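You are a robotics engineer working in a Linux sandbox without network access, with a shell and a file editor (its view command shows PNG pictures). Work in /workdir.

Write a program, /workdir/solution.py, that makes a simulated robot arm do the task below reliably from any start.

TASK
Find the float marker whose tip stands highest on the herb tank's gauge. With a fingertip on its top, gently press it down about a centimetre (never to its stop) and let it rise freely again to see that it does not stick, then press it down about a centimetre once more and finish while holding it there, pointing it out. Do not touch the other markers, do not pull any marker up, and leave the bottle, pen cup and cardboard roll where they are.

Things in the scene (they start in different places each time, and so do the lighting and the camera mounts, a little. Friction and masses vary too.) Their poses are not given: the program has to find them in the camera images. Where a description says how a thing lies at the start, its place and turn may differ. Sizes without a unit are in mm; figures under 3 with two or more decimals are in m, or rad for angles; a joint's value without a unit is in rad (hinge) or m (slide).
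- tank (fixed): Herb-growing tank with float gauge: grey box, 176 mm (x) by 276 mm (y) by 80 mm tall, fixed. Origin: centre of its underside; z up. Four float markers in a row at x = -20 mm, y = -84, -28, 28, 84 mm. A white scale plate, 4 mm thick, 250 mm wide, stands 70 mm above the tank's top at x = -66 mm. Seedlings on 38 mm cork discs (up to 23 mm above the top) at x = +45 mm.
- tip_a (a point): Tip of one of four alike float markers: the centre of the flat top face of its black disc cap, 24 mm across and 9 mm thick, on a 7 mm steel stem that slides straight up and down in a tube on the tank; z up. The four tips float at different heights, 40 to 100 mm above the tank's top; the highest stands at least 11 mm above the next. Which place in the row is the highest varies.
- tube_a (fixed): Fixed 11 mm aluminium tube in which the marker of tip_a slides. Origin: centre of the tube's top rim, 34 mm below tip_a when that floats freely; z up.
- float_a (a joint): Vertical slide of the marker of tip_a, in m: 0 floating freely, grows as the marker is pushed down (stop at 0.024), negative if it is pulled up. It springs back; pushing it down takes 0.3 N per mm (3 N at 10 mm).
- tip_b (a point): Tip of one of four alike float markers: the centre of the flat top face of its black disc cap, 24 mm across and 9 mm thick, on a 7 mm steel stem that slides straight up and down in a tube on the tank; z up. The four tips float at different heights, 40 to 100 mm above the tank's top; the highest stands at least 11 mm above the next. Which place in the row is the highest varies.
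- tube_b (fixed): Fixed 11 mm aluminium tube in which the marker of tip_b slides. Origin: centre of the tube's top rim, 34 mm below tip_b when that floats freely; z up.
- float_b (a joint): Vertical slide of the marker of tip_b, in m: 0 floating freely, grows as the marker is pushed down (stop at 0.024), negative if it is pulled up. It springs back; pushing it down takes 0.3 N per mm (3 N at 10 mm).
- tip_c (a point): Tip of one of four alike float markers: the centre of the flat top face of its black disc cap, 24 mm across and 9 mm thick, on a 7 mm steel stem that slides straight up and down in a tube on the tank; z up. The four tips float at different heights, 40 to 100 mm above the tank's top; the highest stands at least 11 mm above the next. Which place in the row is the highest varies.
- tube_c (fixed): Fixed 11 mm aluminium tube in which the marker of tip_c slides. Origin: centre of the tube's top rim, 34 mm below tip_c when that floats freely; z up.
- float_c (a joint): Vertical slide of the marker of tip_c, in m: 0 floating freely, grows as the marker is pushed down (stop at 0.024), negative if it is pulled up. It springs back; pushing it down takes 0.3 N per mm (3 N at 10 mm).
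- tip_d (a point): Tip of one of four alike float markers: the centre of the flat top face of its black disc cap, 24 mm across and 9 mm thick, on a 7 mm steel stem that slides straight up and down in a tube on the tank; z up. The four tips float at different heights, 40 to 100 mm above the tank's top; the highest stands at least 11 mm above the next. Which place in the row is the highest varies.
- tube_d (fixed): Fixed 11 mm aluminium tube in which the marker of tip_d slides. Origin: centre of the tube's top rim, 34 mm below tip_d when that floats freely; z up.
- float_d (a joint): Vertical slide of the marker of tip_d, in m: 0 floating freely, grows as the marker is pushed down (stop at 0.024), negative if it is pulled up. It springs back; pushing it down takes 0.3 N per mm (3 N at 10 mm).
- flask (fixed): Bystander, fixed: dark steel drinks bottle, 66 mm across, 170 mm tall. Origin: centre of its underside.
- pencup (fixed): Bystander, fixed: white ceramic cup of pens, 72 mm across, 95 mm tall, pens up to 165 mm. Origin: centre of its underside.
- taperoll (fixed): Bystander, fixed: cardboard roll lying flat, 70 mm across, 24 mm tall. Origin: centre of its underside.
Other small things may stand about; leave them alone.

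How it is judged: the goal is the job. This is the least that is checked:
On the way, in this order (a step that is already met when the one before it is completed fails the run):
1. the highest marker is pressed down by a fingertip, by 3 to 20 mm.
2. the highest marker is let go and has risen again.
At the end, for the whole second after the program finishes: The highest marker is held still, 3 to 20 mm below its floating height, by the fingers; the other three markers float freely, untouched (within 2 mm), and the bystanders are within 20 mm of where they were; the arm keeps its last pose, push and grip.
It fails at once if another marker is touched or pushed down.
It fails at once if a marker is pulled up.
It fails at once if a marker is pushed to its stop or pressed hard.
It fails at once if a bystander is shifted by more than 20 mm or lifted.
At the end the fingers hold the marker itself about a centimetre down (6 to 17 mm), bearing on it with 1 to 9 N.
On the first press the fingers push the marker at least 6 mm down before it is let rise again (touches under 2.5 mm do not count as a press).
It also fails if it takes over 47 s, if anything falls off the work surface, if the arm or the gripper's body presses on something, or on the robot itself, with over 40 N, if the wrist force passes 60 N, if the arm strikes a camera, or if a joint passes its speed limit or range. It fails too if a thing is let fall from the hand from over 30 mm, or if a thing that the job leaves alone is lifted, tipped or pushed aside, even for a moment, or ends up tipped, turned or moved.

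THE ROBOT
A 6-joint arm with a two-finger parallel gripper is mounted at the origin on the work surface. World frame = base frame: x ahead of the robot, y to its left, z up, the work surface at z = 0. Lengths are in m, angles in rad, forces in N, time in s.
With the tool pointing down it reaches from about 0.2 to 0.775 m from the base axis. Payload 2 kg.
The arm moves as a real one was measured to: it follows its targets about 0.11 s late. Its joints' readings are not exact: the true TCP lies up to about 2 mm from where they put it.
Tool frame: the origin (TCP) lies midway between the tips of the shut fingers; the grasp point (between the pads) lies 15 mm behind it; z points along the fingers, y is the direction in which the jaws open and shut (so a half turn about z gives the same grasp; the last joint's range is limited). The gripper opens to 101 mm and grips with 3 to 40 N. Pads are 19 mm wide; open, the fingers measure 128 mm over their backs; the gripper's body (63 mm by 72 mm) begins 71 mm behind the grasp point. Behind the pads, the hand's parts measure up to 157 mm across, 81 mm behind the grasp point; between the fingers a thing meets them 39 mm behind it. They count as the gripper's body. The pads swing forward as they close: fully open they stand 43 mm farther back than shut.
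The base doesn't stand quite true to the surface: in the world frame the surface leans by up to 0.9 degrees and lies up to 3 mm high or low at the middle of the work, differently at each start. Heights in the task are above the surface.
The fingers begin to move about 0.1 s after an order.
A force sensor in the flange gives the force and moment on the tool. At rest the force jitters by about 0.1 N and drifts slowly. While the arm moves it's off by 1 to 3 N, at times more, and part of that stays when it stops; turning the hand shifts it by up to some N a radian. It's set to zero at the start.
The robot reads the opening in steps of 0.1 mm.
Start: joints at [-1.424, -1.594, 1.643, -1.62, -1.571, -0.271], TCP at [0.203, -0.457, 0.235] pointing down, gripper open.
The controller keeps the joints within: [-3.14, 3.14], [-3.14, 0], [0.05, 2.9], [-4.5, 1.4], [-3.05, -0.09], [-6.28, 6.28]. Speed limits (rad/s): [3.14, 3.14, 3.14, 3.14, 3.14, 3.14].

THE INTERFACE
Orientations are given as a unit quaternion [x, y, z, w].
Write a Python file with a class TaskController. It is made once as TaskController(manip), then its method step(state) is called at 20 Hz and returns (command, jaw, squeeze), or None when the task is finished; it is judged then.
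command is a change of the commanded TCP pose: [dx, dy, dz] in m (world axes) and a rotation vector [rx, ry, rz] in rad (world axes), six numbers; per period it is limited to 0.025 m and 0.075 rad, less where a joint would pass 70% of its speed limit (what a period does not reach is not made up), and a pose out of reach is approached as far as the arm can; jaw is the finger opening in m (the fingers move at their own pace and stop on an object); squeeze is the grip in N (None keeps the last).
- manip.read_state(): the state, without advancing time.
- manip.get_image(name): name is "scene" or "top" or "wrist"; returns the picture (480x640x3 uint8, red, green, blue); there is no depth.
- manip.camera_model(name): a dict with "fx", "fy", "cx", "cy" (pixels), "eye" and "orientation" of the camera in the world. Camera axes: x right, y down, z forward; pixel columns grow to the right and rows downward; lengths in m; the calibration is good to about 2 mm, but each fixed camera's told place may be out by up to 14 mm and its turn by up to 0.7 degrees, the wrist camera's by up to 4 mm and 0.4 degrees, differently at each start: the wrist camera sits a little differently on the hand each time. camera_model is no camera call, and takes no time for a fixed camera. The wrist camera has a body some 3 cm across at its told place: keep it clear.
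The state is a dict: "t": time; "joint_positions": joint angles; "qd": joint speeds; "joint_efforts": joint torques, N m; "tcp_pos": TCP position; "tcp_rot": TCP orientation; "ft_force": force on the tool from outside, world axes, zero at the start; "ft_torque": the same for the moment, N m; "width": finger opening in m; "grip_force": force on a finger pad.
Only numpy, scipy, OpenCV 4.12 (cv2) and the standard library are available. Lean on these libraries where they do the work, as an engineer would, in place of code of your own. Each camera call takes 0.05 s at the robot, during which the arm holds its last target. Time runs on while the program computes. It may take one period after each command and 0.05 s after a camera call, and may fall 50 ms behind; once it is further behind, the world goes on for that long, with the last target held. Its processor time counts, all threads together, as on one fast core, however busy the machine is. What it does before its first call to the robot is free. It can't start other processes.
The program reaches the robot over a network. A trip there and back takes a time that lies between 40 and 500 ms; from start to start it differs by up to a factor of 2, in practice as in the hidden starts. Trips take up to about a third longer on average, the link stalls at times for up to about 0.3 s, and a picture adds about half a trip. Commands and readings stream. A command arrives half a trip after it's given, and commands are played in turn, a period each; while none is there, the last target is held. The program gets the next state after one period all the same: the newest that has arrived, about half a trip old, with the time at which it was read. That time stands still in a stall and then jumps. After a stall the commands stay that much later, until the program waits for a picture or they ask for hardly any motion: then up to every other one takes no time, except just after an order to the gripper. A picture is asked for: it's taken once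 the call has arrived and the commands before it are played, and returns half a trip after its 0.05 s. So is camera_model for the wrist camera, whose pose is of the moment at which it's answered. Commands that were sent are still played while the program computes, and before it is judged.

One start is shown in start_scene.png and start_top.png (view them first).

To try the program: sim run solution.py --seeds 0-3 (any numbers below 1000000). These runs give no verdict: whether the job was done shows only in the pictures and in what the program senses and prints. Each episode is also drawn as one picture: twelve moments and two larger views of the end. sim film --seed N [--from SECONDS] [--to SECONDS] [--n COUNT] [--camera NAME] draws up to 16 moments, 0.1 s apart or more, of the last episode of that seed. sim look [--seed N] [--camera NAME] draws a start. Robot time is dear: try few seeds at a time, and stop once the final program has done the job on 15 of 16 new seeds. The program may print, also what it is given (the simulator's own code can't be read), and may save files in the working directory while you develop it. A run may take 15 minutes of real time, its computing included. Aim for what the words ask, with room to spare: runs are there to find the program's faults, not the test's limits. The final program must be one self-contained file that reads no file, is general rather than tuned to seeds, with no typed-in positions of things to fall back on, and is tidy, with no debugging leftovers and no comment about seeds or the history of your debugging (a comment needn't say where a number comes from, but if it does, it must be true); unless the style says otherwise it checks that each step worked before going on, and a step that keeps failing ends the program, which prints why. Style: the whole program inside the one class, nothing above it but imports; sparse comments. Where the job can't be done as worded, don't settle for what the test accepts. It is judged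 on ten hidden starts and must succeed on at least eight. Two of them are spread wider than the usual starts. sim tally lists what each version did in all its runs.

View /workdir/start_scene.png

View /workdir/start_top.png

```bash
cd /workdir; ls -la; sim --help; sim run --help; sim look --help; sim film --help; nproc; python3 -c "import cv2,scipy,numpy;print(cv2.__version__,scipy.__version__,numpy.__version__)"
```

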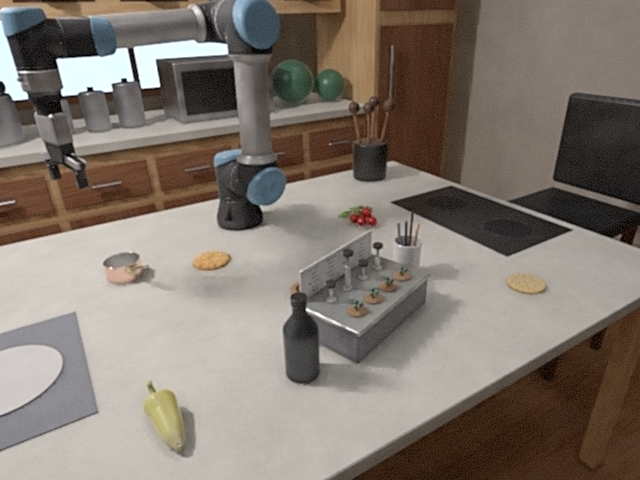

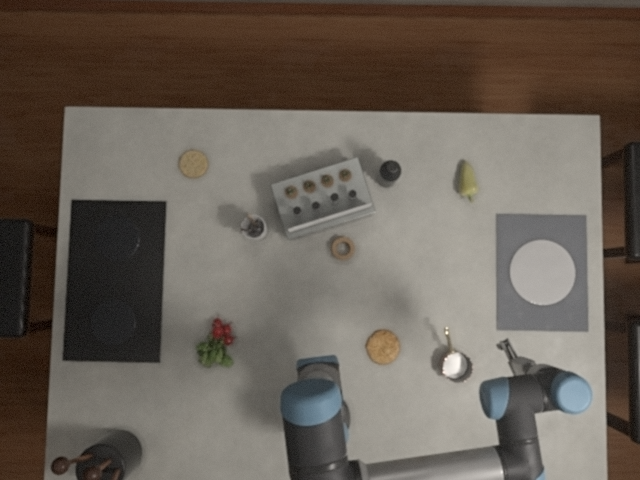

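```text
total 844
drwxr-xr-x  3 agent agent   4096 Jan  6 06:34 .
drwxr-xr-x 23 root  root    4096 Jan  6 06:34 ..
drwxr-xr-x  2 agent agent   4096 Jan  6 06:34 pics
-rw-r--r--  1 agent agent 466431 Jan  1  1970 start_scene.png
-rw-r--r--  1 agent agent 384792 Jan  1  1970 start_top.png
usage: sim [-h] {run,look,film,tally} ...

positional arguments:
  {run,look,film,tally}

options:
  -h, --help            show this help message and exit
usage: sim run [-h] [--seeds SEEDS] [--film] program

positional arguments:
  program

options:
  -h, --help     show this help message and exit
  --seeds SEEDS
  --film
usage: sim look [-h] [--seed SEED] [--camera CAMERA]

options:
  -h, --help       show this help message and exit
  --seed SEED
  --camera CAMERA
usage: sim film [-h] [--seed SEED] [--from START] [--to STOP] [--n N]
                [--camera CAMERA]

options:
  -h, --help       show this help message and exit
  --seed SEED
  --from START
  --to STOP
  --n N
  --camera CAMERA
4
4.12.0 1.16.1 2.3.5
```

```bash
cd /workdir; for s in 1 2 3; do sim look --seed $s; done; sim look --seed 1 --camera wrist; ls pics
```

```text
picture: /workdir/pics/look_1.png
picture: /workdir/pics/look_2.png
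picture: /workdir/pics/look_3.png
picture: /workdir/pics/look_4.png
look_1.png
look_2.png
look_3.png
look_4.png
```

View /workdir/pics/look_1.png

View /workdir/pics/look_2.png

View /workdir/pics/look_3.png

View /workdir/pics/look_4.png

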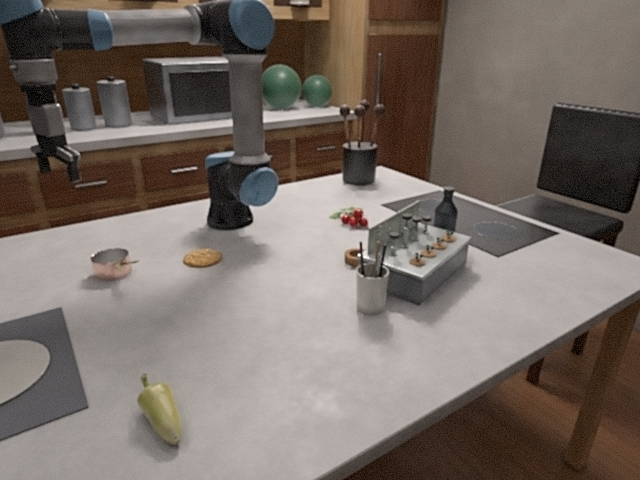

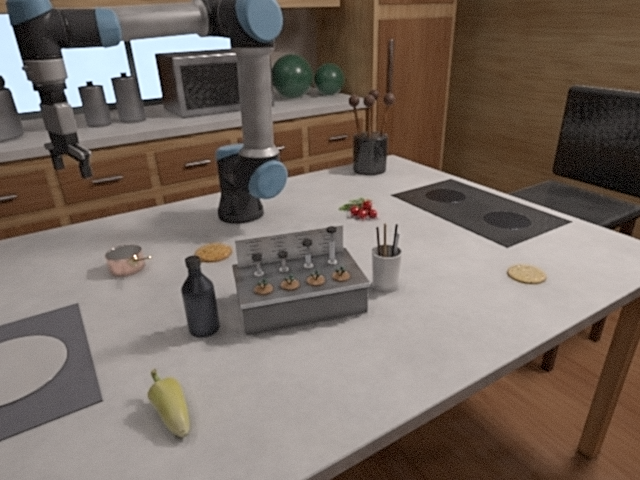

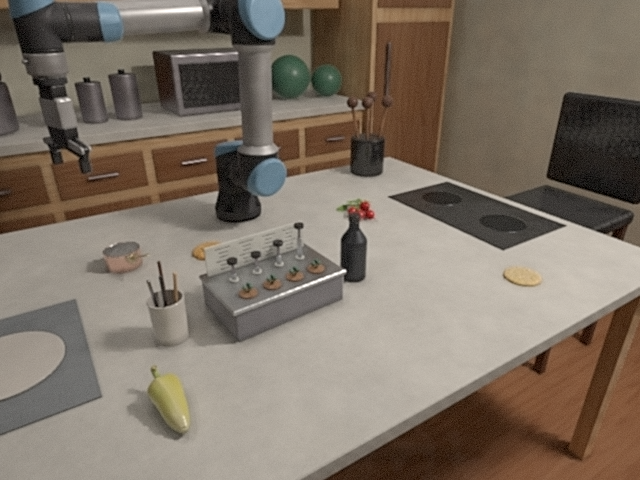

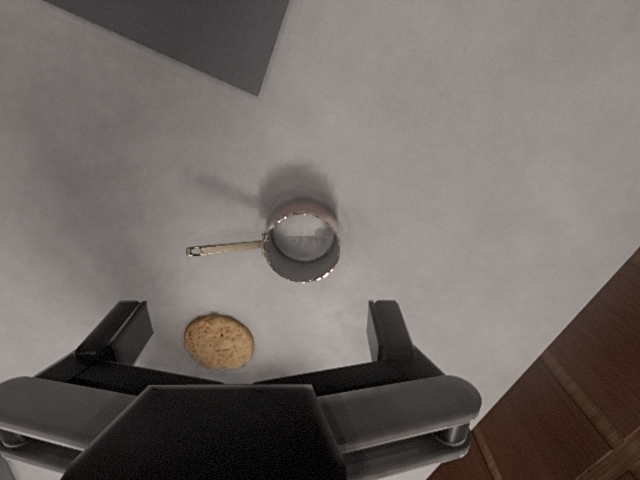

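```bash
cd /workdir; mkdir -p d; cat > probe.py <<'E'
import numpy as np, cv2, pickle, time
class TaskController:
    def __init__(s, m):
        s.m=m
    def step(s, st):
        d={'st':st}
        for n in ('top','scene','wrist'):
            d[n]=(s.m.get_image(n), s.m.camera_model(n)); print(n,d[n][1], s.m.read_state()['t'])
        print(st)
        pickle.dump(d,open('/workdir/d/p_%d.pkl'%int(d['top'][0].sum()%100000),'wb'))
        return None
E
sim run probe.py --seeds 0-5; ls d
```

```text
seed 0: ran (1.97 s)
  peaks (forces smoothed over 0.04 s; joint_speed as a share of its limit): {'wrist_N': 0.03, 'joint_speed': 0.0}
  printed:
    top {'fx': 520.0084545662116, 'fy': 520.0084545662116, 'cx': 316.8903071787742, 'cy': 241.15330992530187, 'eye': array([ 0.4097673 , -0.00651889,  1.59344719]), 'orientation': array([-0.70177617,  0.71121247, -0.02640012,  0.03146516])} 0.15
    scene {'fx': 457.68212548365875, 'fy': 457.68212548365875, 'cx': 325.0324306925266, 'cy': 242.12451198386006, 'eye': array([ 1.31622518, -0.50734988,  0.60403182]), 'orientation': array([ 0.74380515,  0.4091554 , -0.24814582, -0.46665769])} 0.3333
    wrist {'fx': 340.51608971188546, 'fy': 340.51608971188546, 'cx': 317.4530460911723, 'cy': 240.66707922839475, 'eye': array([ 0.21827453, -0.55711088,  0.40902241]), 'orientation': array([-0.20271621,  0.95442994,  0.21430863, -0.04518227])} 0.625
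    {'t': 0.0, 'joint_positions': array([-1.424304, -1.5939  ,  1.643412, -1.6203  , -1.5708  , -0.271308]), 'qd': array([ 0.00069593, -0.00035126, -0.00116894, -0.00078898, -0.0007986 ,
            0.00011397]), 'joint_efforts': array([-1.11187939e-01, -2.08942317e+01, -2.25328044e+01, -2.46364035e+00,
           -1.08150548e-02,  1.75710084e-02]), 'tcp_pos': array([ 0.20287658, -0.4569796 ,  0.23498797]), 'tcp_rot': array([ 8.38376697e-01, -5.45091290e-01, -4.13176888e-06, -1.90669169e-06]), 'ft_force': array([0., 0., 0.]), 'ft_torque': array([-3.90393563e-05, -5.49296216e-04,  3.32274994e-04]), 'grip_force': 0.0, 'width': 0.100772}
seed 1: ran (2.01 s)
  peaks (forces smoothed over 0.04 s; joint_speed as a share of its limit): {'wrist_N': 0.02, 'joint_speed': 0.0}
  printed:
    top {'fx': 520.0084545662116, 'fy': 520.0084545662116, 'cx': 316.8903071787742, 'cy': 241.15330992530187, 'eye': array([0.40191031, 0.02169812, 1.60702758]), 'orientation': array([-0.69937699,  0.71368709, -0.02504227,  0.02992402])} 0.15
    scene {'fx': 457.68212548365875, 'fy': 457.68212548365875, 'cx': 325.0324306925266, 'cy': 242.12451198386006, 'eye': array([ 1.32920126, -0.52091011,  0.55015615]), 'orientation': array([ 0.74020197,  0.39642671, -0.25405909, -0.48000091])} 0.35
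    wrist {'fx': 340.51608971188546, 'fy': 340.51608971188546, 'cx': 317.4530460911723, 'cy': 240.66707922839475, 'eye': array([ 0.2182724 , -0.55711016,  0.40901529]), 'orientation': array([-0.20271612,  0.95442996,  0.21430863, -0.04518222])} 0.6583
    {'t': 0.0, 'joint_positions': array([-1.424304, -1.5939  ,  1.6434  , -1.6203  , -1.5708  , -0.271296]), 'qd': array([-0.00038678,  0.00022573, -0.00141956,  0.00029743,  0.00140764,
            0.00102869]), 'joint_efforts': array([  0.30110487, -21.25714005, -22.490736  ,  -2.44461465,
             0.06055538,   0.04077641]), 'tcp_pos': array([ 0.20287719, -0.45698379,  0.23499387]), 'tcp_rot': array([ 8.38373426e-01, -5.45096320e-01, -1.61974131e-07,  2.59229286e-06]), 'ft_force': array([0., 0., 0.]), 'ft_torque': array([0.00636666, 0.00424419, 0.00239903]), 'grip_force': 0.0, 'width': 0.100772}
seed 2: ran (1.87 s)
  peaks (forces smoothed over 0.04 s; joint_speed as a share of its limit): {'wrist_N': 0.02, 'joint_speed': 0.0}
  printed:
    top {'fx': 520.0084545662116, 'fy': 520.0084545662116, 'cx': 316.8903071787742, 'cy': 241.15330992530187, 'eye': array([0.39612198, 0.01665274, 1.61901125]), 'orientation': array([ 0.7111313 , -0.70149154,  0.03570555, -0.03044686])} 0.1333
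    scene {'fx': 457.68212548365875, 'fy': 457.68212548365875, 'cx': 325.0324306925266, 'cy': 242.12451198386006, 'eye': array([ 1.33126651, -0.49574081,  0.5800015 ]), 'orientation': array([ 0.74350278,  0.40932765, -0.25838952, -0.46139933])} 0.2917
    wrist {'fx': 340.51608971188546, 'fy': 340.51608971188546, 'cx': 317.4530460911723, 'cy': 240.66707922839475, 'eye': array([ 0.21827102, -0.55711932,  0.40900686]), 'orientation': array([-0.20271622,  0.95442995,  0.21430856, -0.04518228])} 0.5417
    {'t': 0.0, 'joint_positions': array([-1.424292, -1.5939  ,  1.6434  , -1.6203  , -1.5708  , -0.271296]), 'qd': array([-0.00049511, -0.00061474,  0.00114663,  0.00040033,  0.00116588,
           -0.00089254]), 'joint_efforts': array([-2.05011812e-01, -2.09223612e+01, -2.25381779e+01, -2.46724655e+00,
           -1.23390815e-02, -3.15564979e-02]), 'tcp_pos': array([ 0.20288268, -0.45698136,  0.23499387]), 'tcp_rot': array([ 8.38376697e-01, -5.45091290e-01, -1.61958578e-07,  2.59229383e-06]), 'ft_force': array([0., 0., 0.]), 'ft_torque': array([-9.77353852e-05,  9.24935946e-04,  6.97488141e-04]), 'grip_force': 0.0, 'width': 0.100772}
seed 3: ran (2.02 s)
  peaks (forces smoothed over 0.04 s; joint_speed as a share of its limit): {'wrist_N': 0.02, 'joint_speed': 0.0}
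  printed:
    top {'fx': 520.0084545662116, 'fy': 520.0084545662116, 'cx': 316.8903071787742, 'cy': 241.15330992530187, 'eye': array([0.38841572, 0.01022331, 1.61490826]), 'orientation': array([ 0.71483465, -0.69819852,  0.02543231, -0.02972292])} 0.1583
    scene {'fx': 457.68212548365875, 'fy': 457.68212548365875, 'cx': 325.0324306925266, 'cy': 242.12451198386006, 'eye': array([ 1.32586466, -0.50586186,  0.59307352]), 'orientation': array([ 0.74765534,  0.4130656 , -0.24915852, -0.45640808])} 0.3667
    wrist {'fx': 340.51608971188546, 'fy': 340.51608971188546, 'cx': 317.4530460911723, 'cy': 240.66707922839475, 'eye': array([ 0.21827341, -0.55711344,  0.40901735]), 'orientation': array([-0.20271628,  0.95442994,  0.21430855, -0.04518228])} 0.675
    {'t': 0.0, 'joint_positions': array([-1.424292, -1.5939  ,  1.6434  , -1.6203  , -1.570788, -0.271296]), 'qd': array([-0.00058403,  0.00056711,  0.0002964 ,  0.00120651, -0.00012586,
           -0.0004007 ]), 'joint_efforts': array([-3.57183152e-01, -2.13126068e+01, -2.25262643e+01, -2.40467668e+00,
           -1.10236182e-02, -6.30804858e-03]), 'tcp_pos': array([ 0.20288664, -0.45698077,  0.23499387]), 'tcp_rot': array([ 8.38376697e-01, -5.45091290e-01,  4.33697736e-06, -1.37753935e-06]), 'ft_force': array([0., 0., 0.]), 'ft_torque': array([-0.00501211,  0.00078504,  0.00382086]), 'grip_force': 0.0, 'width': 0.100772}
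seed 4: ran (1.77 s)
  peaks (forces smoothed over 0.04 s; joint_speed as a share of its limit): {'wrist_N': 0.03, 'joint_speed': 0.0}
  printed:
    top {'fx': 520.0084545662116, 'fy': 520.0084545662116, 'cx': 316.8903071787742, 'cy': 241.15330992530187, 'eye': array([0.3988158 , 0.01036673, 1.60960045]), 'orientation': array([ 0.70868077, -0.70427423,  0.02594377, -0.03311035])} 0.1083
    scene {'fx': 457.68212548365875, 'fy': 457.68212548365875, 'cx': 325.0324306925266, 'cy': 242.12451198386006, 'eye': array([ 1.3365639 , -0.47909533,  0.58920143]), 'orientation': array([ 0.73899476,  0.40375669, -0.26880445, -0.46755902])} 0.25
    wrist {'fx': 340.51608971188546, 'fy': 340.51608971188546, 'cx': 317.4530460911723, 'cy': 240.66707922839475, 'eye': array([ 0.21827215, -0.55710673,  0.40901536]), 'orientation': array([-0.20271622,  0.95442993,  0.21430867, -0.04518226])} 0.4417
    {'t': 0.0, 'joint_positions': array([-1.424292, -1.5939  ,  1.6434  , -1.6203  , -1.5708  , -0.271296]), 'qd': array([ 2.59452249e-04,  5.92258577e-04,  2.59126086e-04, -1.12537558e-03,
            2.12990894e-05,  7.50305503e-05]), 'joint_efforts': array([  0.25124496, -21.42811173, -22.51835663,  -2.43052937,
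            -0.02870367,  -0.02393983]), 'tcp_pos': array([ 0.20288268, -0.45698136,  0.23499387]), 'tcp_rot': array([ 8.38376697e-01, -5.45091290e-01, -1.61958578e-07,  2.59229383e-06]), 'ft_force': array([0., 0., 0.]), 'ft_torque': array([ 0.00088911, -0.00166293,  0.0077817 ]), 'grip_force': 0.0, 'width': 0.100772}
seed 5: ran (1.91 s)
  peaks (forces smoothed over 0.04 s; joint_speed as a share of its limit): {'wrist_N': 0.03, 'joint_speed': 0.0}
  printed:
    top {'fx': 520.0084545662116, 'fy': 520.0084545662116, 'cx': 316.8903071787742, 'cy': 241.15330992530187, 'eye': array([0.39650076, 0.00904818, 1.5947131 ]), 'orientation': array([-0.69888674,  0.71411419, -0.0287021 ,  0.02782891])} 0.1333
    scene {'fx': 457.68212548365875, 'fy': 457.68212548365875, 'cx': 325.0324306925266, 'cy': 242.12451198386006, 'eye': array([ 1.32637122, -0.51696804,  0.58054225]), 'orientation': array([ 0.73824434,  0.41104614, -0.2471071 , -0.47431472])} 0.3
    wrist {'fx': 340.51608971188546, 'fy': 340.51608971188546, 'cx': 317.4530460911723, 'cy': 240.66707922839475, 'eye': array([ 0.21827233, -0.55712013,  0.40901132]), 'orientation': array([-0.20271619,  0.95442996,  0.21430855, -0.04518229])} 0.5667
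    {'t': 0.0, 'joint_positions': array([-1.424292, -1.5939  ,  1.6434  , -1.620312, -1.5708  , -0.271308]), 'qd': array([ 5.09236004e-04,  1.39043658e-03, -2.26262843e-04, -1.04532325e-03,
            6.86372751e-04,  6.41543706e-05]), 'joint_efforts': array([-2.01018900e-01, -2.09150060e+01, -2.25997014e+01, -2.43450596e+00,
           -5.88877965e-02,  2.03757077e-02]), 'tcp_pos': array([ 0.20288326, -0.45698532,  0.23499507]), 'tcp_rot': array([ 8.38379967e-01, -5.45086260e-01,  3.80783205e-06,  7.09125261e-06]), 'ft_force': array([0., 0., 0.]), 'ft_torque': array([-0.00748904, -0.00263398, -0.00063892]), 'grip_force': 0.0, 'width': 0.100772}
6 run
p_22577.pkl
p_24364.pkl
p_38206.pkl
p_4317.pkl
p_52827.pkl
p_95645.pkl
```

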